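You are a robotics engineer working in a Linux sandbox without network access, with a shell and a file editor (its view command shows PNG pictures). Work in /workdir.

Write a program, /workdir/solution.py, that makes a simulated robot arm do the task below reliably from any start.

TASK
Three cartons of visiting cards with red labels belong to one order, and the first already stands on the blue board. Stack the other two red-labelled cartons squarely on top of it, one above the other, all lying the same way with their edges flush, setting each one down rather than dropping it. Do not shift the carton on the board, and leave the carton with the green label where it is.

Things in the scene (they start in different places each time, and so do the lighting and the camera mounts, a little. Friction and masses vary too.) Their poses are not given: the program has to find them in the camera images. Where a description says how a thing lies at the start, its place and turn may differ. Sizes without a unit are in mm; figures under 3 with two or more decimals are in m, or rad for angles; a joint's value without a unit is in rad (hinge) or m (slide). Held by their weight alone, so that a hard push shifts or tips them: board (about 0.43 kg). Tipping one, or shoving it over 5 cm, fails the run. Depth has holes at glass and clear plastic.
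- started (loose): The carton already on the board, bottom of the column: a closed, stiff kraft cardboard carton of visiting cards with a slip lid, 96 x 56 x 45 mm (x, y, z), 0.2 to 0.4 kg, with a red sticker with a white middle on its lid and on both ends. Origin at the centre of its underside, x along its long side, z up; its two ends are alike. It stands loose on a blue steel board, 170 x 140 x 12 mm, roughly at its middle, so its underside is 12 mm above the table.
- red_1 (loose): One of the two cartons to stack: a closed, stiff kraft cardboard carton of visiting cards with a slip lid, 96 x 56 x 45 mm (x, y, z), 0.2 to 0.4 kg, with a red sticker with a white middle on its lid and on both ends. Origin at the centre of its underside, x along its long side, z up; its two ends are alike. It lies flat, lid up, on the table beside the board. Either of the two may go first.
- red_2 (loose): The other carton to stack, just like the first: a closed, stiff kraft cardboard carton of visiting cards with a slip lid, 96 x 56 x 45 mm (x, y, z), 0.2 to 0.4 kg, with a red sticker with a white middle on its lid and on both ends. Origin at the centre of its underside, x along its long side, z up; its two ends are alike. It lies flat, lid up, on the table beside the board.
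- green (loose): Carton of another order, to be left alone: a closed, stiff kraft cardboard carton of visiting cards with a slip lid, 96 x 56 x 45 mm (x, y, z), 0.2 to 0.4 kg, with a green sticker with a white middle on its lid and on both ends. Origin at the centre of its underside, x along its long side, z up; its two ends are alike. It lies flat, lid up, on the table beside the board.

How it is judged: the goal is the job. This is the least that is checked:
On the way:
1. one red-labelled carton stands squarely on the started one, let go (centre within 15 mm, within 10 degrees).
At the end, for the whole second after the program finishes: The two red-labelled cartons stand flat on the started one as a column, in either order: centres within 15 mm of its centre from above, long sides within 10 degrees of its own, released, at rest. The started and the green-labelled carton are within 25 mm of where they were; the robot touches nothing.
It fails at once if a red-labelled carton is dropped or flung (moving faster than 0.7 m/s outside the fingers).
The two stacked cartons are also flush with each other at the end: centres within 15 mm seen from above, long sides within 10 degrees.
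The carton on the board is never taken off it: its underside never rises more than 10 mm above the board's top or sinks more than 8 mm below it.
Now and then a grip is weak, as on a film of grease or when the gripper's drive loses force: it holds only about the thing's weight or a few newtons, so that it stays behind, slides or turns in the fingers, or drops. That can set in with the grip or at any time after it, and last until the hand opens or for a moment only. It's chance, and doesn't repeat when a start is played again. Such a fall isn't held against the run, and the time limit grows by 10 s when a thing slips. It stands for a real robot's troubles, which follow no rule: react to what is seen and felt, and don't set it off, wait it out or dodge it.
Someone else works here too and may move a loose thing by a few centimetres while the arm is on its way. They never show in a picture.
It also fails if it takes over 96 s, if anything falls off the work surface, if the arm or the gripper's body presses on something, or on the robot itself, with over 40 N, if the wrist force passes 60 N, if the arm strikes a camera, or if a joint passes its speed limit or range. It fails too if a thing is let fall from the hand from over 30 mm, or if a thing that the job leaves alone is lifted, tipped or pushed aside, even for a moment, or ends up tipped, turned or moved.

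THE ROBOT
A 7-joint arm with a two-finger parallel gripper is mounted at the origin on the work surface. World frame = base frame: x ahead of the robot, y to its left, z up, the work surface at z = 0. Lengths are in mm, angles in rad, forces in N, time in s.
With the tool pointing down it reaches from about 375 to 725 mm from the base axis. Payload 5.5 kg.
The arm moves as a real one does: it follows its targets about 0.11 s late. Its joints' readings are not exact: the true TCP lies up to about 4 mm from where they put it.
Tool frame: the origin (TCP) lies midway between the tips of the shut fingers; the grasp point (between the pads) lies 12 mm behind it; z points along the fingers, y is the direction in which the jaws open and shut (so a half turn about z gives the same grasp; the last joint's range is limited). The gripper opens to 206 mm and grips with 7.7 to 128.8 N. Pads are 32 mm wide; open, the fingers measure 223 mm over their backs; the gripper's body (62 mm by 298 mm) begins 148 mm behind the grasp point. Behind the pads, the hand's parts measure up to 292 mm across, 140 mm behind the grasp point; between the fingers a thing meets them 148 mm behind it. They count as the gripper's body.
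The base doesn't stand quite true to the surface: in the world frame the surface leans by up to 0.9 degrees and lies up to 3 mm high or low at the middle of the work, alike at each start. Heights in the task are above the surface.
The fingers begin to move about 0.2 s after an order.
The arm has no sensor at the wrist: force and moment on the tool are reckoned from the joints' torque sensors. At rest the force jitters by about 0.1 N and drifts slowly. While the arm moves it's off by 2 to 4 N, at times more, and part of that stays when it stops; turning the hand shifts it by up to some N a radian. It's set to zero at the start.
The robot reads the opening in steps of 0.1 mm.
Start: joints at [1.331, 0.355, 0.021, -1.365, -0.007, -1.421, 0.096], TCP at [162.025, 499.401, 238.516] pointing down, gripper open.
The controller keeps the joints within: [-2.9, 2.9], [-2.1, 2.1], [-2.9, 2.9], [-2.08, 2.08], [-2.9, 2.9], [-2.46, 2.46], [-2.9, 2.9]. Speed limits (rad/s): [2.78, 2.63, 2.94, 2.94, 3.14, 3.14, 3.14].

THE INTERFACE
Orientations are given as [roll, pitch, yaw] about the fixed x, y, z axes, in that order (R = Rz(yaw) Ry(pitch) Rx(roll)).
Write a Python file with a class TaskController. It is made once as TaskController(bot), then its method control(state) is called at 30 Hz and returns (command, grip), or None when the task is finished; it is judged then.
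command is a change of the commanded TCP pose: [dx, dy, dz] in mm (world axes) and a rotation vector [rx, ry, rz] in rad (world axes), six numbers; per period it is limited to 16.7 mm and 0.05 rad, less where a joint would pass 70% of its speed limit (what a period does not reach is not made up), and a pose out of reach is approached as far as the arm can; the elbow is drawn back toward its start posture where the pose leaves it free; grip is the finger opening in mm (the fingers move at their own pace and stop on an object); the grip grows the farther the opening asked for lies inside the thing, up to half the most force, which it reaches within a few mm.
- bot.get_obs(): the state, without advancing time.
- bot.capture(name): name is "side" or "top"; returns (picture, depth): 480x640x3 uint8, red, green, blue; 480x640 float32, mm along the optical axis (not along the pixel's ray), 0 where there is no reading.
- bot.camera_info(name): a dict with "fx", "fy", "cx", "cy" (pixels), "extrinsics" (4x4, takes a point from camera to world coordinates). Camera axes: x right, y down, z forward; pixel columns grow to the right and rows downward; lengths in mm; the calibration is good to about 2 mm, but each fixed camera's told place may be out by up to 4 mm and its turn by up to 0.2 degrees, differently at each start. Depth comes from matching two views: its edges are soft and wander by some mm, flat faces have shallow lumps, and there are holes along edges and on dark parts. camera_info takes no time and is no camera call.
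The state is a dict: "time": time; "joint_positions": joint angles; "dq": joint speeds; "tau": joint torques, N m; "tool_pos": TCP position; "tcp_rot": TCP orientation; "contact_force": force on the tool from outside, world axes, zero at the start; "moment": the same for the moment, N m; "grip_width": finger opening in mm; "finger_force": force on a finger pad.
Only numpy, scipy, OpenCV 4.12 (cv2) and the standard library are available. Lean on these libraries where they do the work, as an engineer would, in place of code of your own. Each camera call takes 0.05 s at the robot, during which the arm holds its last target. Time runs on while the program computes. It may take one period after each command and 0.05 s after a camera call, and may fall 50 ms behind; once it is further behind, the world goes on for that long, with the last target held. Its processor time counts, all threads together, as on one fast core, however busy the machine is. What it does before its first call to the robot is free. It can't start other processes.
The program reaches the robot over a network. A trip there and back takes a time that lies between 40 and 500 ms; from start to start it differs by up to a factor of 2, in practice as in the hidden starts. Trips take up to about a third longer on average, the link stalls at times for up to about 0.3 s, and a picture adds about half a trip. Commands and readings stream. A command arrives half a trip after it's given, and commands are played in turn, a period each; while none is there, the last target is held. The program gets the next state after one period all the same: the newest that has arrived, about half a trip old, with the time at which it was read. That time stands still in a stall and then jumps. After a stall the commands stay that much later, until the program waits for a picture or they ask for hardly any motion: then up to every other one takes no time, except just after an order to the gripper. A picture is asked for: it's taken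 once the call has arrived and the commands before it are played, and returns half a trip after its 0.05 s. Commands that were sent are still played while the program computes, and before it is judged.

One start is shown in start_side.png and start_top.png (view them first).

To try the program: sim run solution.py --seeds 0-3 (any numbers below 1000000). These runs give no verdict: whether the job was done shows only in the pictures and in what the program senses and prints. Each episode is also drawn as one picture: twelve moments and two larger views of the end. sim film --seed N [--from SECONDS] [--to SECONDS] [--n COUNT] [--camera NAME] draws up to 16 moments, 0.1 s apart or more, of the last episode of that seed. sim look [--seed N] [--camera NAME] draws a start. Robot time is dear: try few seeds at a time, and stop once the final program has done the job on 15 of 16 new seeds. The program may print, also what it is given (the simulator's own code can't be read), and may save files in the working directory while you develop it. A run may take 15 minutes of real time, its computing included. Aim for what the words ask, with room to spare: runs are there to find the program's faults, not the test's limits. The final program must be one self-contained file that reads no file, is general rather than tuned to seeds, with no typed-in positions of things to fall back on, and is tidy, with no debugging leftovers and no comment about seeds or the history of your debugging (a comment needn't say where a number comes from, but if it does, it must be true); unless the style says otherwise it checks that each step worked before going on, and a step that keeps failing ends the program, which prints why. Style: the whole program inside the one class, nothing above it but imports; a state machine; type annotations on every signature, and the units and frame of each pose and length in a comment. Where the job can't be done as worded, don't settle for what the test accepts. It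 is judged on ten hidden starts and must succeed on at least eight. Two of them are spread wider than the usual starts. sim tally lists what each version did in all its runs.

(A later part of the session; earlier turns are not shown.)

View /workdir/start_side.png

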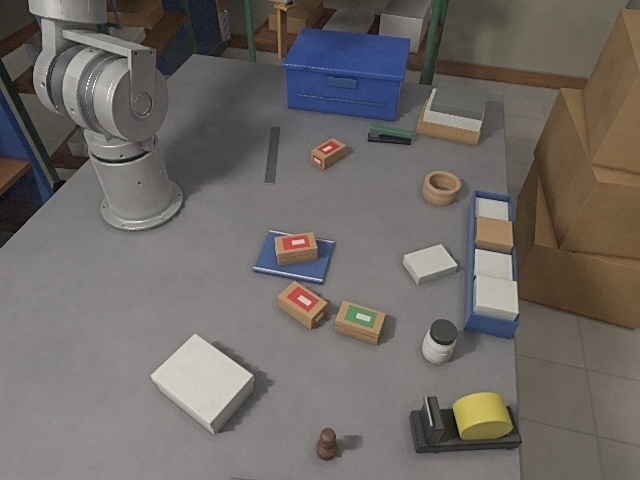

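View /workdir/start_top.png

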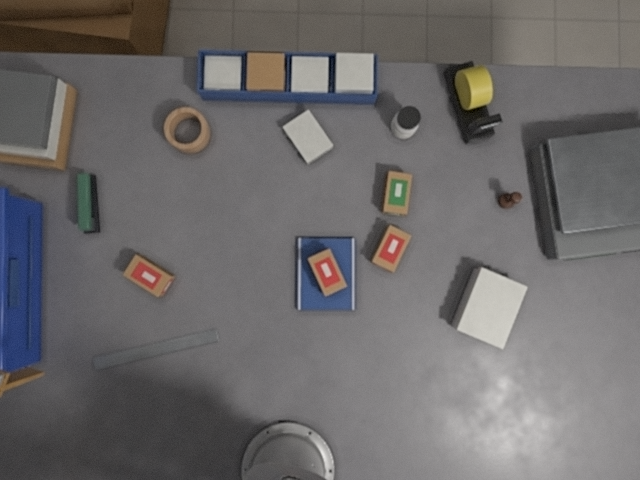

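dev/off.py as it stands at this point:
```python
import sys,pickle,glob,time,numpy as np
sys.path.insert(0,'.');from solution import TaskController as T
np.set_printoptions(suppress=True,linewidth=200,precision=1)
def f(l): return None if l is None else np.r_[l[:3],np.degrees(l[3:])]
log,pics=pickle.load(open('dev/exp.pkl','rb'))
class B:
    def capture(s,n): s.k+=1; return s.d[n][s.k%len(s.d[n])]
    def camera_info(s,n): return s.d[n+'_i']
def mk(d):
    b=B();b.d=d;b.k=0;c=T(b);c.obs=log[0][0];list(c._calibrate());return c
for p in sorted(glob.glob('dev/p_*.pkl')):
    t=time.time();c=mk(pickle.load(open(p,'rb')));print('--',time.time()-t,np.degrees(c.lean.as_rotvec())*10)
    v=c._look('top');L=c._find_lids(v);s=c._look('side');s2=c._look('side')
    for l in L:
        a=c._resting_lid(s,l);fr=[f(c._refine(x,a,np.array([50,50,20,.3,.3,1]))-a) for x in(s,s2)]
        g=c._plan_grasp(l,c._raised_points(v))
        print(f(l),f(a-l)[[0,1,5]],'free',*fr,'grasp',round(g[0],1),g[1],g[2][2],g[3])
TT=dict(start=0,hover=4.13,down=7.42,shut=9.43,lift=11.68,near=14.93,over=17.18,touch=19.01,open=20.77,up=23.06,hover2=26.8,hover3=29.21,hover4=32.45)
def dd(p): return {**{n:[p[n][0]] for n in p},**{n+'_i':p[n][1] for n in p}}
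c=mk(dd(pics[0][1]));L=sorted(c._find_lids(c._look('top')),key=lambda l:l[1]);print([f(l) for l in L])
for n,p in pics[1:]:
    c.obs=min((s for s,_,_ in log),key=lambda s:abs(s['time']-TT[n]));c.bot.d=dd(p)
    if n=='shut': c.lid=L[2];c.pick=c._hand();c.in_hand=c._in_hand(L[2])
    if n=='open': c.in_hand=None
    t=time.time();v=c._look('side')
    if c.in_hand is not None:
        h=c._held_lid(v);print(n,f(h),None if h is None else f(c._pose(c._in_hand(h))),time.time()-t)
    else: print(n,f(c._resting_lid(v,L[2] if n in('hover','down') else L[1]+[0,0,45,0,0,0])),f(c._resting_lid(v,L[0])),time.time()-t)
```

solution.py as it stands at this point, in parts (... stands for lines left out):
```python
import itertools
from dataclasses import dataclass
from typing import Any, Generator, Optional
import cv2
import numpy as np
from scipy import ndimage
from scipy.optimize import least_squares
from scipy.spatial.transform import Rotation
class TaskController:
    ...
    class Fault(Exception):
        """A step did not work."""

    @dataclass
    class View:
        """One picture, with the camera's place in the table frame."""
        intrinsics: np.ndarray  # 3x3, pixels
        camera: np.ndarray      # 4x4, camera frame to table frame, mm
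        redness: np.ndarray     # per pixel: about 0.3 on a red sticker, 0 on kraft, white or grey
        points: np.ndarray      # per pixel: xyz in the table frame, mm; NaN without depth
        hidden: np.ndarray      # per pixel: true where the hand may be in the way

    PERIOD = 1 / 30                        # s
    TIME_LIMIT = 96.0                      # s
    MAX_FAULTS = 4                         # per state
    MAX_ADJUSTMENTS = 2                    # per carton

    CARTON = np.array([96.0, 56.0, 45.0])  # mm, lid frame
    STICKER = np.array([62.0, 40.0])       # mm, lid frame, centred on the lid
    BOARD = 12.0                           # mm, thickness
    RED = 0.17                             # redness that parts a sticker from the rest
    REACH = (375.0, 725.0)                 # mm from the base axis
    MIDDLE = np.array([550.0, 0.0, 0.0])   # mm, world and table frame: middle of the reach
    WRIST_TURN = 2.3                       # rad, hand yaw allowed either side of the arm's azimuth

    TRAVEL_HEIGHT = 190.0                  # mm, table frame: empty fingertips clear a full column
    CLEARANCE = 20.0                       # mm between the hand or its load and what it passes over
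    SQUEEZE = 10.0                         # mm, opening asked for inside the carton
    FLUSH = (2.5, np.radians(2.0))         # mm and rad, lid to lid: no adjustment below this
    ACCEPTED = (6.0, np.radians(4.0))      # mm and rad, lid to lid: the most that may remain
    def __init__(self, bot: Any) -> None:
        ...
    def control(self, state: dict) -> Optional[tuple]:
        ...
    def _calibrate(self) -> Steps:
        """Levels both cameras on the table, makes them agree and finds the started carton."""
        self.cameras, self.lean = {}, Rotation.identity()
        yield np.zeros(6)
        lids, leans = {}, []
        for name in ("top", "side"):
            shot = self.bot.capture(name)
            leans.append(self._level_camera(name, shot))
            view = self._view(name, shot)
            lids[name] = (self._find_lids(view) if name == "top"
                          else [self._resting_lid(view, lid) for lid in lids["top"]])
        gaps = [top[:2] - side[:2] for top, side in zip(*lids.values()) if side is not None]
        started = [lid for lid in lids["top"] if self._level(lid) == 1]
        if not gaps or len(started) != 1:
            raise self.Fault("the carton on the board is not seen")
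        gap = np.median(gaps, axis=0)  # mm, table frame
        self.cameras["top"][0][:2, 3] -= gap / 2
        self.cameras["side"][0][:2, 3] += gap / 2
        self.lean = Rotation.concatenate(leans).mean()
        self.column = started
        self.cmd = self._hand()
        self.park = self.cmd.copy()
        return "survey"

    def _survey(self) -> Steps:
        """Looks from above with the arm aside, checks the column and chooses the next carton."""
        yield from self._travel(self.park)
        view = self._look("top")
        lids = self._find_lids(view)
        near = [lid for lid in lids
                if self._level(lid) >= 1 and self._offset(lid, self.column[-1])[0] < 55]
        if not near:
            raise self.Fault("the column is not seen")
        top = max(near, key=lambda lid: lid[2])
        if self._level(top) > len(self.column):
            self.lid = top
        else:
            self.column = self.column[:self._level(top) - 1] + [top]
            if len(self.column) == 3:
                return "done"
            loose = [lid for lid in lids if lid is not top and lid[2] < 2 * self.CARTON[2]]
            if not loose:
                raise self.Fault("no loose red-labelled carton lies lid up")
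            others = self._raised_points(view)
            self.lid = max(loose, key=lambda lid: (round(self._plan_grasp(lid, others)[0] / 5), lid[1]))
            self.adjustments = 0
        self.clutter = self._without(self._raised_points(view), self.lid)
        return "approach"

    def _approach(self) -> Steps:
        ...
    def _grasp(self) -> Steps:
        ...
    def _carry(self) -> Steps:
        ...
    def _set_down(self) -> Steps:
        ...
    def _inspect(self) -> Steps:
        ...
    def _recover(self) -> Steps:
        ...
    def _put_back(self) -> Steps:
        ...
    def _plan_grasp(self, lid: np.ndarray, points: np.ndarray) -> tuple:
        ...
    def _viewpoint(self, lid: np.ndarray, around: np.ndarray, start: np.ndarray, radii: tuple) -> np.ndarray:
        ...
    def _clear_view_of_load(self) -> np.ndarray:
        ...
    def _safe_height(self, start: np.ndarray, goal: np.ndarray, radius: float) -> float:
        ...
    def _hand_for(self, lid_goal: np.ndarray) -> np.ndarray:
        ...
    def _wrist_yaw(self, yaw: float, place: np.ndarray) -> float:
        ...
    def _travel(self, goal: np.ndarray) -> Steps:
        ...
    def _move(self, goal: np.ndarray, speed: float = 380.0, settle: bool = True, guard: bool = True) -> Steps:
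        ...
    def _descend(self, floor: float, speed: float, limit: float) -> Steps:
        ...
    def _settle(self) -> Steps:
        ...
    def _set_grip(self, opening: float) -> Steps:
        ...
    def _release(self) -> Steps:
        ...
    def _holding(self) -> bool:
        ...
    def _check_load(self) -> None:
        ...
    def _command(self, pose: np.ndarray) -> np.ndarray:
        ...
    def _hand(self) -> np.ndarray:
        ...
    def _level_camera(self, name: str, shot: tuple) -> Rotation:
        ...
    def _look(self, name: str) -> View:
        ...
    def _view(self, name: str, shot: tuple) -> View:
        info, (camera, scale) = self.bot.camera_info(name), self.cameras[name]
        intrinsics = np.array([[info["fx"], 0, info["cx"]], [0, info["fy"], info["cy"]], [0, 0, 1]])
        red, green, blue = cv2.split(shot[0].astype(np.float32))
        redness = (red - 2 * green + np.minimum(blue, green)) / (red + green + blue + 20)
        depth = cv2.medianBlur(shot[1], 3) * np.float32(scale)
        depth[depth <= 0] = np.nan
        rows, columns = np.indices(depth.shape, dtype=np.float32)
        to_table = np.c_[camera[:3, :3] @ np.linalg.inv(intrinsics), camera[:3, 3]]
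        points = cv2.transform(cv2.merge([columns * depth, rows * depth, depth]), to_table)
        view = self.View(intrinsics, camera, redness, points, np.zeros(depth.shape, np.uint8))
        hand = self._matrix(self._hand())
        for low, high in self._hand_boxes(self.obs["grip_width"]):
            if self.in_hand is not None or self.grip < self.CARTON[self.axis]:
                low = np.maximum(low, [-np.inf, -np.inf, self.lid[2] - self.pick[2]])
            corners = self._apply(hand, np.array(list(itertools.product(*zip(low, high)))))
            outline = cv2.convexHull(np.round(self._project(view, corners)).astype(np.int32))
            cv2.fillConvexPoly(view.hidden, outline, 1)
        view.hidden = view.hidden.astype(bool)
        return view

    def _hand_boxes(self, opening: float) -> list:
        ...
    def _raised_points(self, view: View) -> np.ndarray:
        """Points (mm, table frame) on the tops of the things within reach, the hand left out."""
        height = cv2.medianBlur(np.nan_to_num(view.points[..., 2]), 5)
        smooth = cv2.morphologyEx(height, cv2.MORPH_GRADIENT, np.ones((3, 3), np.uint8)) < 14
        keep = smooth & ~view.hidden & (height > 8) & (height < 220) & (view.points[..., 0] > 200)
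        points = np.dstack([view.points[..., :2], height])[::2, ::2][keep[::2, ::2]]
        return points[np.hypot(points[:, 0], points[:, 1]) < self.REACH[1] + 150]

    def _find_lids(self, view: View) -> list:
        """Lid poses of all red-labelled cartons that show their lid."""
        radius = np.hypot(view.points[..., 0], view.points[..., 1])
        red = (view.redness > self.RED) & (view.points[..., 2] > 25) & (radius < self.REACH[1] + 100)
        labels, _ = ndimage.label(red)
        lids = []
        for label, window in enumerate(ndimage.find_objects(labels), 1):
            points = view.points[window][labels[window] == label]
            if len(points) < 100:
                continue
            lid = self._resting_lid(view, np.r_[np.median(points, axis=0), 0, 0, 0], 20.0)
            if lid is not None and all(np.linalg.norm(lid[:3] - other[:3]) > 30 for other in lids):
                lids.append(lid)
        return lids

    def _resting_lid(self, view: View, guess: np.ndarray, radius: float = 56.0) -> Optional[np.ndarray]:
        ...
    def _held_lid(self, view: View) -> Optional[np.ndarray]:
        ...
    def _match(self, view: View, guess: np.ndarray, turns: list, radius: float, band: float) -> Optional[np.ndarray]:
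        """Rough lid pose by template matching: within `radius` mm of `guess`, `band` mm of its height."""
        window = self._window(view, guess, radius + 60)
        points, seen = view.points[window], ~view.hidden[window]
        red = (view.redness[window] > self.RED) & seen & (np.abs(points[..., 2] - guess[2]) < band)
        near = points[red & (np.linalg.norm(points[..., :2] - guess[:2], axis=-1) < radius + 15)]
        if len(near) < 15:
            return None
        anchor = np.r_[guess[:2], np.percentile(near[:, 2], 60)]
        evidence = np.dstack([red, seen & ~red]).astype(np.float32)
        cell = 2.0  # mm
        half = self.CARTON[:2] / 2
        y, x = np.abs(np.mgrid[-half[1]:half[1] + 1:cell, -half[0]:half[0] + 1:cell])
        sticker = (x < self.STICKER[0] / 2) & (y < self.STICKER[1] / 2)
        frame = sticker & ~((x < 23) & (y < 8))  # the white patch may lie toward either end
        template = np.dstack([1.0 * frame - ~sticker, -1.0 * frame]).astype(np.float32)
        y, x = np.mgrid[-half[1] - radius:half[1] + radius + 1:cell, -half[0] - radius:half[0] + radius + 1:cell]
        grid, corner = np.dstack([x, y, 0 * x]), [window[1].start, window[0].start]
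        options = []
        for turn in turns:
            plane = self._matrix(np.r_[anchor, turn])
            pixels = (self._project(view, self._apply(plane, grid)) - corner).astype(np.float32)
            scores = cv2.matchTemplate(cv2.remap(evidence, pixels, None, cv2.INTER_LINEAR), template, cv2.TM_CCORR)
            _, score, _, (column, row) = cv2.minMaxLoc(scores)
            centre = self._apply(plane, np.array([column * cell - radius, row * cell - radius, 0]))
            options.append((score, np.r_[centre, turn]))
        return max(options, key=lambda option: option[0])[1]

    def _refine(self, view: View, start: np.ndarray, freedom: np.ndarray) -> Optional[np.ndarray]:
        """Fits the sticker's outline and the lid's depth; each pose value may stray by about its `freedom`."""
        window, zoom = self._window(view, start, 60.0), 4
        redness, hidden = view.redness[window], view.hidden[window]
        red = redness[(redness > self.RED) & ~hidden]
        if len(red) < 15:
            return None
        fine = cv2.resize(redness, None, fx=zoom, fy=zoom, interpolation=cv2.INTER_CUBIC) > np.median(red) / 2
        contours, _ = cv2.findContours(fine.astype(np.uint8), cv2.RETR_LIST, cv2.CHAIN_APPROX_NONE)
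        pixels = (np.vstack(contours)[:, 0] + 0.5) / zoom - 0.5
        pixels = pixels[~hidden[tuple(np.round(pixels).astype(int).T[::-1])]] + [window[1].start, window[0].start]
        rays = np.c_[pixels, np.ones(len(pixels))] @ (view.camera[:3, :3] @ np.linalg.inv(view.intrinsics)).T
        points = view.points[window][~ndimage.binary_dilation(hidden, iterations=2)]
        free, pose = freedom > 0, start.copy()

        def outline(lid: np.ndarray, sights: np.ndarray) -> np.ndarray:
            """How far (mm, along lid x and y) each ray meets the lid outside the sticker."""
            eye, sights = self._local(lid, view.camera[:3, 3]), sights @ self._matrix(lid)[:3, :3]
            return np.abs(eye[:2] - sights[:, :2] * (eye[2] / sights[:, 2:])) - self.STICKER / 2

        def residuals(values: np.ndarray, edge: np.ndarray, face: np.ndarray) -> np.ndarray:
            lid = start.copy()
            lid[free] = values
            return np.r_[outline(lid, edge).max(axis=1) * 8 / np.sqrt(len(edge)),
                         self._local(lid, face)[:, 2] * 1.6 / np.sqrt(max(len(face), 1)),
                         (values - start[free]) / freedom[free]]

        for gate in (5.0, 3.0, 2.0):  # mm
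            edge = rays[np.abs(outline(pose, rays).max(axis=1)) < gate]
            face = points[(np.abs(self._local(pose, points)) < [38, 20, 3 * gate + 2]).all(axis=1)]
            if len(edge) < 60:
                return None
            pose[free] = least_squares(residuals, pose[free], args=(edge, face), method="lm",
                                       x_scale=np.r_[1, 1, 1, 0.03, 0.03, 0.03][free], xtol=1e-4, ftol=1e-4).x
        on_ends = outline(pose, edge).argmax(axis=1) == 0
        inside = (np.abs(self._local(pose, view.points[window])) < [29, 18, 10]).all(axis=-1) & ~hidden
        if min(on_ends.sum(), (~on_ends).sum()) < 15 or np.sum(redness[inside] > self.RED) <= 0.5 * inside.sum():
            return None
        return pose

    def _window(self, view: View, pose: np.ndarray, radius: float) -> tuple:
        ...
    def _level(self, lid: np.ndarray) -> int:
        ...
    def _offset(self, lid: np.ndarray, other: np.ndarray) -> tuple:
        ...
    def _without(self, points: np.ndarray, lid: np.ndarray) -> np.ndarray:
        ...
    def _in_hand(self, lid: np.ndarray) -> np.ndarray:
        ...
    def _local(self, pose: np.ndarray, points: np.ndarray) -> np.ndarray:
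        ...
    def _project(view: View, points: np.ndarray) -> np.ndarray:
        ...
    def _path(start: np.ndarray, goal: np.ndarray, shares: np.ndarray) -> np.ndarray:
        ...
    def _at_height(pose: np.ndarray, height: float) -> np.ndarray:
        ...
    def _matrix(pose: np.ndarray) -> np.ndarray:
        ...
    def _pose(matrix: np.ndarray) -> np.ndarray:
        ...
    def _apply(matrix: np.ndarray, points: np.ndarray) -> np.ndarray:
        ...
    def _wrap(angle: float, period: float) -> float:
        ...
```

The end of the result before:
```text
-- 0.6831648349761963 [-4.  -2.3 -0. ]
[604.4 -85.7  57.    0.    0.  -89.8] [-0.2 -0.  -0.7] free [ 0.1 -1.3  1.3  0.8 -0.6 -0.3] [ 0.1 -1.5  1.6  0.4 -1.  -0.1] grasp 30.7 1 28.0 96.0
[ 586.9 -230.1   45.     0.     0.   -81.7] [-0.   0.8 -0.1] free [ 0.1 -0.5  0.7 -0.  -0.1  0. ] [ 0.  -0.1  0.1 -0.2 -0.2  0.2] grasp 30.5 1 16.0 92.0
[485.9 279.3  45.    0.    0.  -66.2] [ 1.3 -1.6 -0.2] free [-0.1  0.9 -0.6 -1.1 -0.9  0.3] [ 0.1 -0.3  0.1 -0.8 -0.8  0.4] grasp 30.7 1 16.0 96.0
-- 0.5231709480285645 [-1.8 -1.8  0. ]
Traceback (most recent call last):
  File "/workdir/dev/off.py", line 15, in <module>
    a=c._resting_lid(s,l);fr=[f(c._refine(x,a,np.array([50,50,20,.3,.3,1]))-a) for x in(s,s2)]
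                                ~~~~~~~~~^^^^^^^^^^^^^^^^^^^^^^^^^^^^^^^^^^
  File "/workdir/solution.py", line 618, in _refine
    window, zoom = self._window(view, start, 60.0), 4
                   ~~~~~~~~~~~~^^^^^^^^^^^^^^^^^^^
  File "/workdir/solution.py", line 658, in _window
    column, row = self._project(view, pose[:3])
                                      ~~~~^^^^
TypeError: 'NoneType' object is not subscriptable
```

```bash
cd /workdir; wc solution.py; sed -i 's/a=c._resting_lid(s,l);fr=/a=c._resting_lid(s,l)\n        if a is None: print("NONE",f(l));import cv2;w=c._window(s,l,90);cv2.imwrite("dev\/none.png",np.hstack([cv2.resize(x,None,fx=8,fy=8,interpolation=0) for x in (c.bot.d["side"][0][0][w][...,::-1],cv2.applyColorMap(np.clip(s.redness[w]*600,0,255).astype("u1"),20))]));continue\n        fr=/' dev/off.py; OMP_NUM_THREADS=1 python3 dev/off.py
```

```text
  718  4613 40749 solution.py
-- 0.595879316329956 [-4.  -2.3 -0. ]
[604.4 -85.7  57.    0.    0.  -89.8] [-0.2 -0.  -0.7] free [ 0.1 -1.3  1.3  0.8 -0.6 -0.3] [ 0.1 -1.5  1.6  0.4 -1.  -0.1] grasp 30.7 1 28.0 96.0
[ 586.9 -230.1   45.     0.     0.   -81.7] [-0.   0.8 -0.1] free [ 0.1 -0.5  0.7 -0.  -0.1  0. ] [ 0.  -0.1  0.1 -0.2 -0.2  0.2] grasp 30.5 1 16.0 92.0
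[485.9 279.3  45.    0.    0.  -66.2] [ 1.3 -1.6 -0.2] free [-0.1  0.9 -0.6 -1.1 -0.9  0.3] [ 0.1 -0.3  0.1 -0.8 -0.8  0.4] grasp 30.7 1 16.0 96.0
-- 0.5121946334838867 [-1.8 -1.8  0. ]
NONE [ 547.6 -277.    45.     0.     0.    74.3]
NONE [497.9  11.7  57.    0.    0.  -27.6]
[ 400.5 -423.2   45.     0.     0.   -65.6] [-0.1  0.   0.1] free [ 0.1 -0.   0.1 -2.3  1.   0.2] [ 0.2 -0.2  0.4 -2.9  1.1  0.1] grasp 29.3 0 16.0 136.0
-- 0.41458845138549805 [-2.  -4.2  0. ]
NONE [ 611.  -136.7   44.8    6.3    2.    49.5]
NONE [549.7 100.4  57.    0.    0.  -53.9]
[ 441.4 -156.4   45.     0.     0.   -69.9] [-0.  -0.1  0.3] free [ 0.1 -0.3  0.4  0.1 -0.5 -0. ] [ 0.4 -1.   1.3 -0.1 -0.4 -0.1] grasp 30.0 1 16.0 96.0
-- 0.6153008937835693 [-1.5 -1.2 -0. ]
[630.6  28.2  57.    0.    0.  -39.4] [-0.1 -0.   0. ] free [ 0.  -0.9  0.8  1.8  0.3  0.1] [ 0.  -0.2  0.1  1.8  0.3 -0.1] grasp 29.1 0 28.0 136.0
[ 503.7 -191.5   45.     0.     0.   -49.1] [-0.4  0.6 -0.1] free [-0.3  0.9 -1.2  1.9  0.8 -0.1] [-0.2  0.7 -1.   1.6  0.8  0.1] grasp 28.7 1 16.0 96.0
[467.5 299.6  45.    0.    0.   81.4] [ 0.3 -0.  -0.3] free [-0.1  0.2 -0.2  1.1 -0.1  0.4] [-0.2  0.7 -0.5  1.  -0.2  0.6] grasp 28.8 1 16.0 96.0
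Traceback (most recent call last):
  File "/workdir/dev/off.py", line 12, in <module>
    t=time.time();c=mk(pickle.load(open(p,'rb')));print('--',time.time()-t,np.degrees(c.lean.as_rotvec())*10)
                    ~~^^^^^^^^^^^^^^^^^^^^^^^^^^^
  File "/workdir/dev/off.py", line 10, in mk
    b=B();b.d=d;b.k=0;c=T(b);c.obs=log[0][0];list(c._calibrate());return c
                                             ~~~~^^^^^^^^^^^^^^^^
  File "/workdir/solution.py", line 123, in _calibrate
    raise self.Fault("the carton on the board is not seen")
solution.TaskController.Fault: the carton on the board is not seen
```

View /workdir/dev/none.png

View /workdir/dev/sides.png

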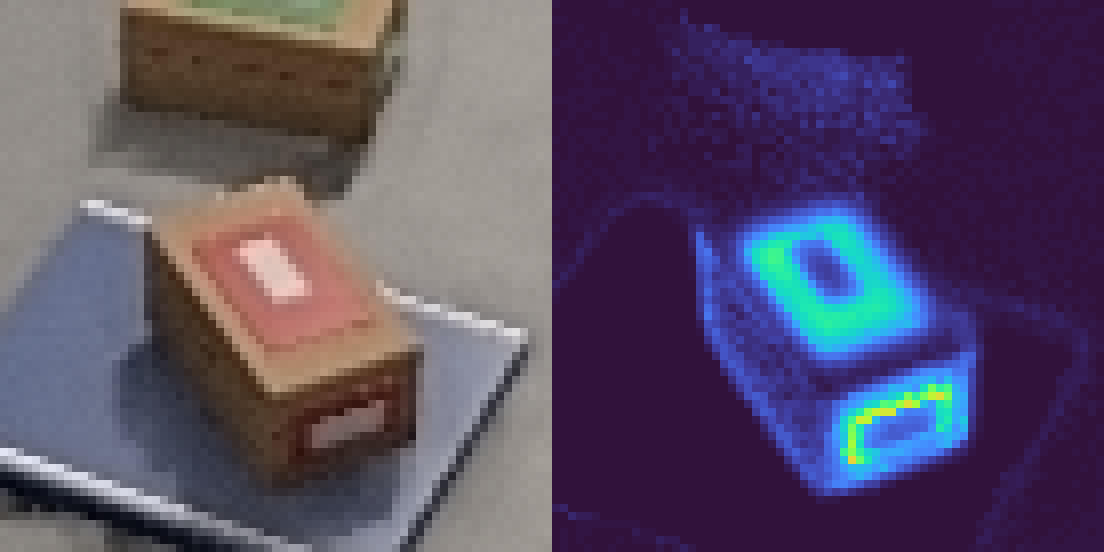

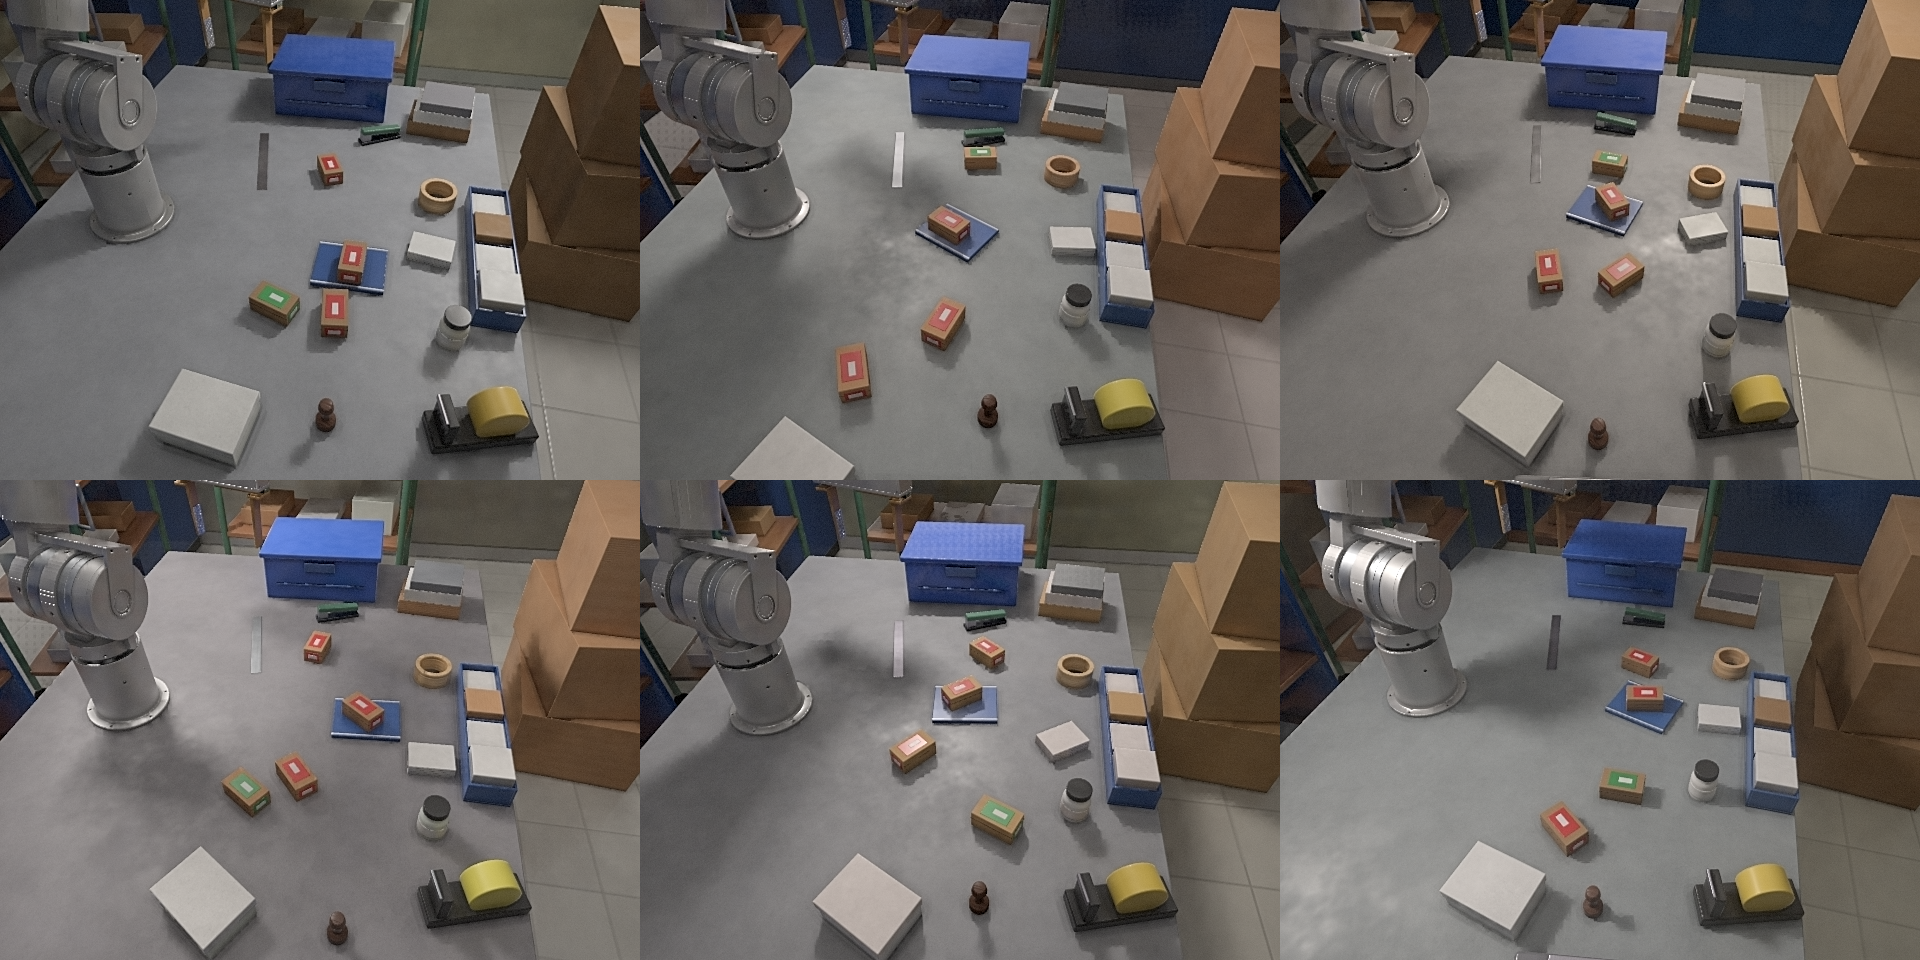

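```bash
cd /workdir; cat > dev/g.py <<'E'
import pickle,glob,numpy as np,cv2
fs=sorted(glob.glob('dev/p_*.pkl'))
rows=[]
for k,cam,(u,v) in[(4,'side',(273,268)),(2,'side',(341,272)),(1,'side',(309,222)),(0,'side',(335,310)),(4,'side',(347,172)),(2,'top',(355,207))]:
    im=pickle.load(open(fs[k],'rb'))[cam][0][0][v-25:v+25,u-30:u+30];R,G,B=cv2.split(im.astype('f4'))
    a=R-2*G+np.minimum(B,G);ch=R-np.minimum(G,B)
    F=[a/(R+G+B+20)*600,a*2.5,a/(np.maximum(ch,0)+15)*255,(G-B)*6]
    rows.append(np.hstack([cv2.resize(x,None,fx=6,fy=6,interpolation=0) for x in[im[...,::-1]]+[cv2.applyColorMap(np.clip(f,0,255).astype('u1'),20) for f in F]]))
    print(k,[tuple(int(q) for q in im[y,30]) for y in range(10,32,2)])
cv2.imwrite('dev/g.png',np.vstack(rows))
E
python3 dev/g.py
```

View /workdir/dev/g.png

```text
4 [(177, 159, 145), (163, 130, 113), (237, 198, 185), (240, 203, 197), (226, 199, 194), (237, 219, 214), (232, 212, 207), (231, 201, 196), (245, 208, 200), (219, 181, 165), (176, 142, 117)]
2 [(164, 139, 122), (159, 118, 101), (196, 146, 134), (196, 148, 140), (188, 153, 145), (207, 187, 178), (205, 185, 176), (184, 149, 141), (193, 142, 136), (196, 142, 132), (155, 107, 89)]
1 [(90, 89, 98), (113, 98, 102), (161, 124, 118), (162, 107, 99), (161, 108, 103), (205, 172, 167), (204, 180, 175), (170, 133, 128), (171, 118, 112), (176, 122, 110), (175, 132, 112)]
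0 [(153, 85, 73), (161, 73, 69), (160, 69, 67), (142, 69, 66), (218, 178, 174), (197, 179, 175), (189, 178, 173), (191, 180, 175), (196, 181, 177), (218, 184, 180), (135, 73, 68)]
4 [(157, 143, 134), (193, 157, 143), (170, 111, 99), (162, 103, 95), (253, 206, 201), (255, 204, 199), (177, 106, 99), (188, 120, 104), (202, 155, 129), (120, 89, 61), (100, 76, 50)]
2 [(113, 95, 80), (148, 115, 95), (147, 95, 77), (134, 63, 52), (127, 50, 45), (121, 58, 53), (167, 130, 124), (187, 169, 163), (184, 168, 162), (195, 159, 154), (154, 89, 85)]
```

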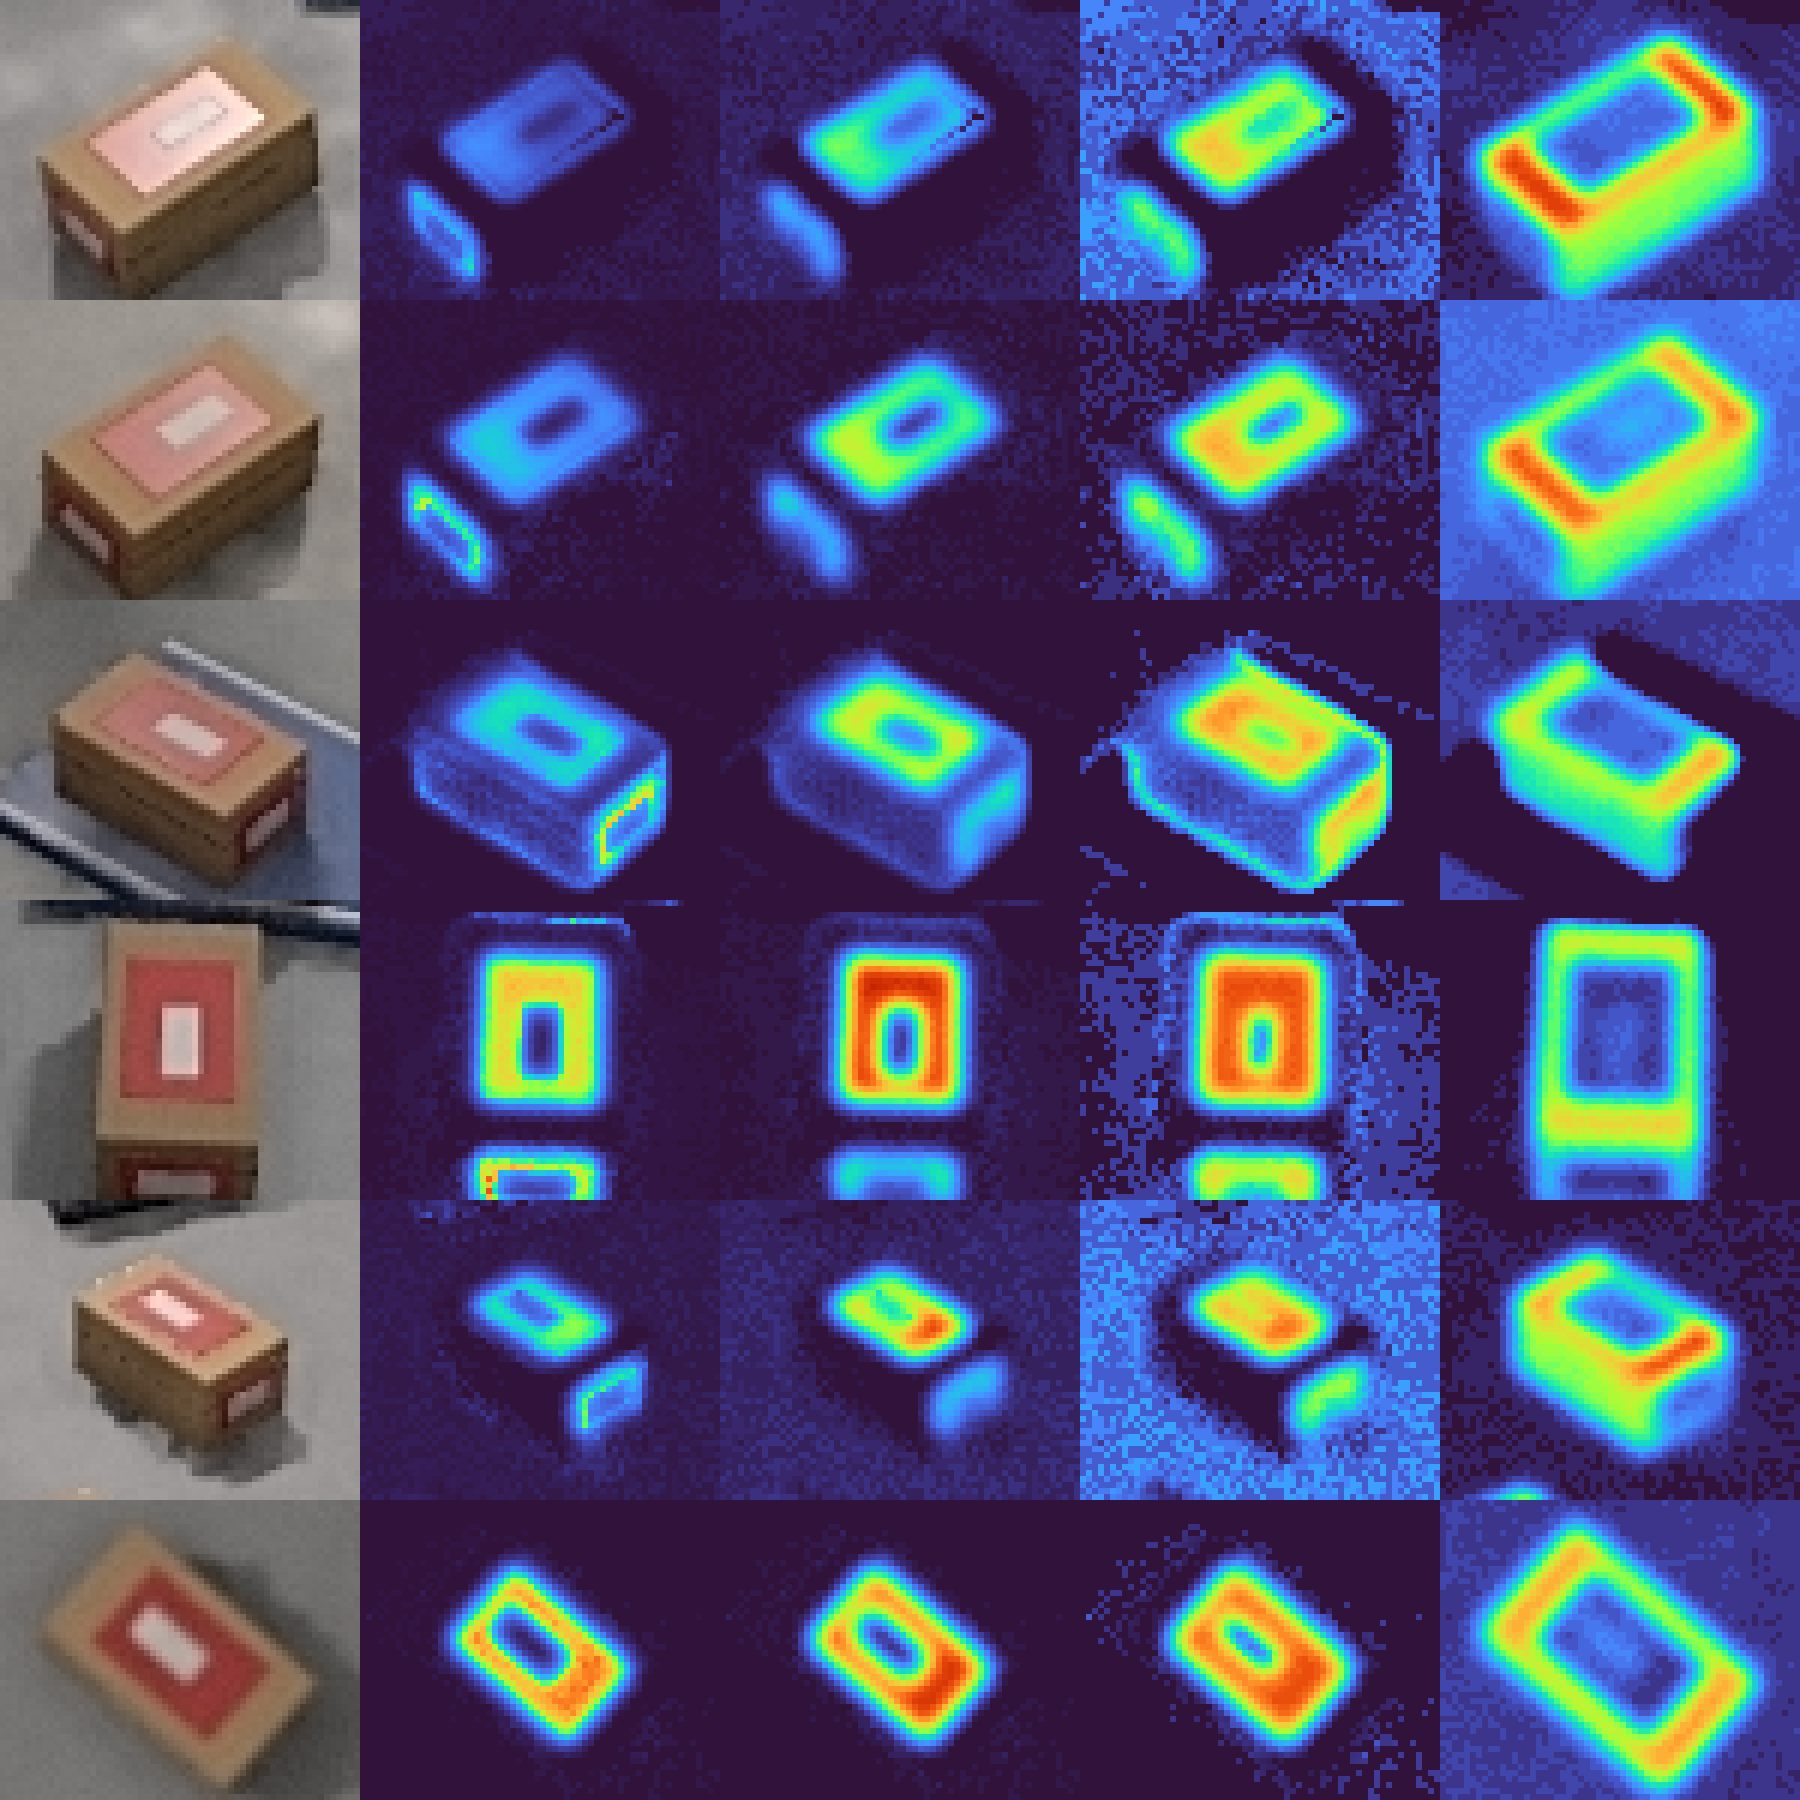

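```bash
cd /workdir; python3 - <<'E'
s=open('solution.py').read()
def rep(a,b):
    global s
    assert s.count(a)==1,(a,s.count(a)); s=s.replace(a,b)
rep("# per pixel: about 0.3 on a red sticker, 0 on kraft, white or grey","# per pixel: positive on a red sticker, zero on its outline")
rep("    RED = 0.17                             # redness that parts a sticker from the rest\n","")
rep("""        redness = (red - 2 * green + np.minimum(blue, green)) / (red + green + blue + 20)
""","""        # Near zero on kraft, white and grey. Glare and shade weaken it, hence the local threshold.
        tint = cv2.GaussianBlur(red - 2 * green + np.minimum(blue, green), (3, 3), 0.6)
        redness = tint - np.maximum(cv2.dilate(tint, np.ones((7, 7), np.uint8)) / 2, 17)
""")
rep("""        red = redness[(redness > self.RED) & ~hidden]
        if len(red) < 15:
            return None
""","""        if np.sum((redness > 0) & ~hidden) < 15:
            return None
""")
rep("> np.median(red) / 2","> 0")
s=s.replace("> self.RED","> 0")
rep("if len(points) < 100:","if len(points) < 60:")
rep("""        red = (view.redness > 0) & (view.points[..., 2] > 25) & (radius < self.REACH[1] + 100)
""","""        red = (view.redness > 0) & (view.points[..., 2] > 35) & (radius < self.REACH[1] + 50)
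""")
rep("""            lid = self._resting_lid(view, np.r_[np.median(points, axis=0), 0, 0, 0], 20.0)
            if lid is not None and all(np.linalg.norm(lid[:3] - other[:3]) > 30 for other in lids):
                lids.append(lid)
""","""            middle = np.median(points, axis=0)
            if all(np.linalg.norm(middle - other[:3]) > 35 for other in lids):
                lid = self._resting_lid(view, np.r_[middle, 0, 0, 0], 20.0)
                if lid is not None:
                    lids.append(lid)
""")
rep('''    def _find_lids(self, view: View) -> list:
        """Lid poses of all red-labelled cartons that show their lid."""''','''    def _find_lids(self, view: View, known: tuple = ()) -> list:
        """The `known` lid poses and those of all other red-labelled cartons that show their lid."""''')
rep("        lids = []\n        for label","        lids = list(known)\n        for label")
rep("""        lids = self._find_lids(view)
        near""","""        lids = self._find_lids(self._look("side"), tuple(self._find_lids(view)))
        near""")
rep("""        lids, leans = {}, []
        for name in ("top", "side"):
            shot = self.bot.capture(name)
            leans.append(self._level_camera(name, shot))
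            view = self._view(name, shot)
            lids[name] = (self._find_lids(view) if name == "top"
                          else [self._resting_lid(view, lid) for lid in lids["top"]])
        gaps = [top[:2] - side[:2] for top, side in zip(*lids.values()) if side is not None]
        started = [lid for lid in lids["top"] if self._level(lid) == 1]
        if not gaps or len(started) != 1:
""","""        lids, leans = [], []
        for name in ("top", "side"):
            shot = self.bot.capture(name)
            leans.append(self._level_camera(name, shot))
            lids.append(self._find_lids(self._view(name, shot)))
        gaps = [top[:2] - side[:2] for top, side in itertools.product(*lids) if self._offset(top, side)[0] < 25]
        started = [lid for lid in lids[0] + lids[1] if self._level(lid) == 1][:1]
        if not gaps or not started:
""")
open('solution.py','w').write(s)
E
sed -i 's/L=c._find_lids(v);s=c._look(.side.);/L=c._find_lids(v);s=c._look("side");print(len(L),len(c._find_lids(s)));/' dev/off.py
OMP_NUM_THREADS=1 python3 dev/off.py
```

```text
-- 0.6180737018585205 [-4.  -2.3 -0. ]
3 3
[604.6 -85.9  57.    0.    0.  -89.9] [-0.1  0.1 -0.2] free [ 0.1 -1.4  1.4 -0.  -0.4  0. ] [ 0.1 -1.6  1.7 -0.2 -0.6  0.1] grasp 30.7 1 28.0 96.0
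[ 587.2 -230.2   45.     0.     0.   -81.7] [-0.1  1.  -0.2] free [ 0.1 -0.5  0.7 -0.4 -0.3  0.1] [ 0.  -0.1  0.1 -0.3 -0.4  0.2] grasp 30.5 1 16.0 92.0
[486.7 278.9  45.    0.    0.  -66.1] [ 1.2 -1.4 -0.6] free [-0.2  0.8 -0.5  1.3  0.7 -0.3] [ 0.1 -0.5  0.3  1.8  0.8 -0.6] grasp 30.7 1 16.0 96.0
-- 0.515742301940918 [-1.8 -1.8  0. ]
3 3
[ 547.6 -276.2   45.     0.     0.    74.2] [-0.  -0.3 -0.3] free [ 0.1 -0.5  0.7  3.9 -1.4 -0.2] [ 0.2 -0.5  0.9  3.5 -1.8 -0. ] grasp 29.2 0 16.0 136.0
[498.2  11.8  57.    0.    0.  -27.8] [-0.1  0.5  0.7] free [-0.   0.  -0.   0.1  0.  -0. ] [-0.4  1.  -0.9  0.1  1.4  0.9] grasp 29.3 0 28.0 136.0
[ 400.6 -423.3   45.     0.     0.   -65.3] [ 0.  -0.1  0.1] free [ 0.1 -0.1  0.1 -1.7  1.4 -0. ] [ 0.2 -0.2  0.4 -2.1  1.5  0. ] grasp 29.3 0 16.0 136.0
-- 0.5426886081695557 [-2.  -4.2  0. ]
3 3
[ 611.4 -136.    45.     0.     0.    49.7] [0.1 0.7 0.5] free [ 0.  -0.4  0.4  4.3 -1.7 -0.8] [-0.1  0.1 -0.3  4.4 -1.8 -1. ] grasp 30.0 1 16.0 96.0
[549.4 101.1  57.    0.    0.  -53.7] [-0.5 -0.3 -0.3] free [ 0.2 -1.9  1.6  3.7  0.8 -0.3] [ 0.4 -3.1  2.7  3.6  0.7 -0.3] grasp 30.0 1 28.0 96.0
[ 441.2 -155.7   45.     0.     0.   -69.7] [0.4 0.  0.2] free [ 0.2 -0.4  0.5  0.7 -0.  -0.2] [ 0.4 -1.1  1.4  0.   0.1 -0.3] grasp 30.0 1 16.0 96.0
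-- 0.5519509315490723 [-1.5 -1.2 -0. ]
3 3
[630.   29.   57.    0.    0.  -39.4] [-0.  -0.  -0.7] free [-0.2 -1.2  0.9  5.4  1.4  0.6] [-0.3 -0.5  0.2  5.3  1.5  0.8] grasp 29.1 0 28.0 136.0
[ 503.1 -190.6   45.     0.     0.   -49. ] [-0.4  0.1  0.1] free [-0.3  1.  -1.2  2.7  1.4 -0. ] [-0.2  0.8 -1.   2.5  1.4  0. ] grasp 28.7 1 16.0 96.0
[467.2 299.4  45.    0.    0.   80.8] [ 0.2 -1.1  1.7] free [-0.   0.4  0.2  3.9 -2.3 -0.3] [-0.2  0.9 -0.1  4.1 -2.5 -0.6] grasp 28.8 1 16.0 96.0
-- 0.4077599048614502 [-1.8 -2.3 -0. ]
3 3
[549.8 299.5  45.    0.    0.  -39.6] [-0.5 -0.2 -2.3] free [-0.  -2.8  1.7  3.8  0.   0.5] [-0.  -2.5  1.6  3.9  0.1  0.5] grasp 29.9 0 16.0 136.0
[506.6  92.4  56.7  -5.6   4.   39.3] [ 0.  -0.3  0.2] free [ 0.2 -1.7  1.6  2.7  1.6  1.3] [ 0.5 -2.2  2.   2.8  1.8  1.7] grasp 29.9 0 27.657952545491966 136.0
[ 422.1 -117.    45.     0.     0.    50.9] [ 0.  -0.   2.3] free [-0.5  1.3 -1.5  0.2  0.3  0.4] [-0.3  0.6 -0.8  0.5  1.1 -0.2] grasp 29.9 0 16.0 136.0
-- 0.5057213306427002 [-2.1 -2.   0. ]
3 3
[599.8  73.1  57.    0.    0.   11.8] [-0.1 -0.   0.1] free [-0.2  1.3 -0.9  3.5 -0.7  0.4] [-0.2  2.5 -1.9  3.4 -0.6  0.6] grasp 30.3 0 28.0 132.0
[559.  242.1  45.    0.    0.  -19.3] [-1.6 -0.  -2.4] free [ 0.  -3.4  1.7  4.8  1.5  1.8] [ 0.  -3.4  1.7  5.   0.9  0.9] grasp 30.7 0 16.0 136.0
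[ 500.4 -353.1   45.     0.     0.   -38.5] [2.6 1.8 0.1] free [-0.2  0.4 -0.7  0.1  0.  -0. ] [-0.   0.  -0.  -0.4  0.1  0.1] grasp 30.7 0 16.0 136.0
[array([ 503.1, -190.6,   45. ,    0. ,    0. ,  -49. ]), array([629.9,  28.9,  57. ,   0. ,   0. , -39.4]), array([467.2, 299.5,  45. ,   0. ,   0. ,  80.8])]
hover [467.2 299.   45.    0.    0.   82.1] [ 502.9 -190.5   45.     0.     0.   -48.9] 0.22441482543945312
down [467.1 299.   45.    0.    0.   81.5] [ 502.9 -190.6   45.     0.     0.   -48.9] 0.20735859870910645
shut [465.6 297.4  46.4   0.   -4.   82.1] [-5.9 -0.4 31.2 -0.2 -3.8  0.3] 0.04120492935180664
lift [466.1 296.5 125.8   0.   -8.9  82.2] [-7.2  0.2 23.6 -0.1 -8.6  0.4] 0.0365748405456543
near [623.3 122.2 124.6   0.   -3.7 -37.6] [-12.    6.2  24.4   0.1  -4.1   0.2] 0.04172992706298828
over [623.8  41.7 106.7   0.   -0.  -37.6] [-12.8   4.5  25.1  -0.1  -0.2  -0. ] 0.04943561553955078
touch [624.6  44.3 102.9   0.    0.  -37.4] [-14.6   7.   22.3  -0.2  -0.1   0.2] 0.05146050453186035
open [628.2  39.9 102.    0.    0.  -41.1] [ 502.8 -190.6   45.     0.     0.   -49.3] 0.21192216873168945
up [628.2  39.8 102.    0.    0.  -41.2] [ 502.9 -190.6   45.     0.     0.   -48.8] 0.214921236038208
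hover2 [628.1  40.  102.    0.    0.  -40.9] [ 502.9 -190.6   45.     0.     0.   -48.8] 0.21428275108337402
hover3 [627.   39.9 102.    0.    0.  -39. ] [ 503.8 -190.2   45.     0.     0.   -50.9] 0.21291279792785645
hover4 None [ 502.9 -190.5   45.     0.     0.   -48.8] 0.18224477767944336
```

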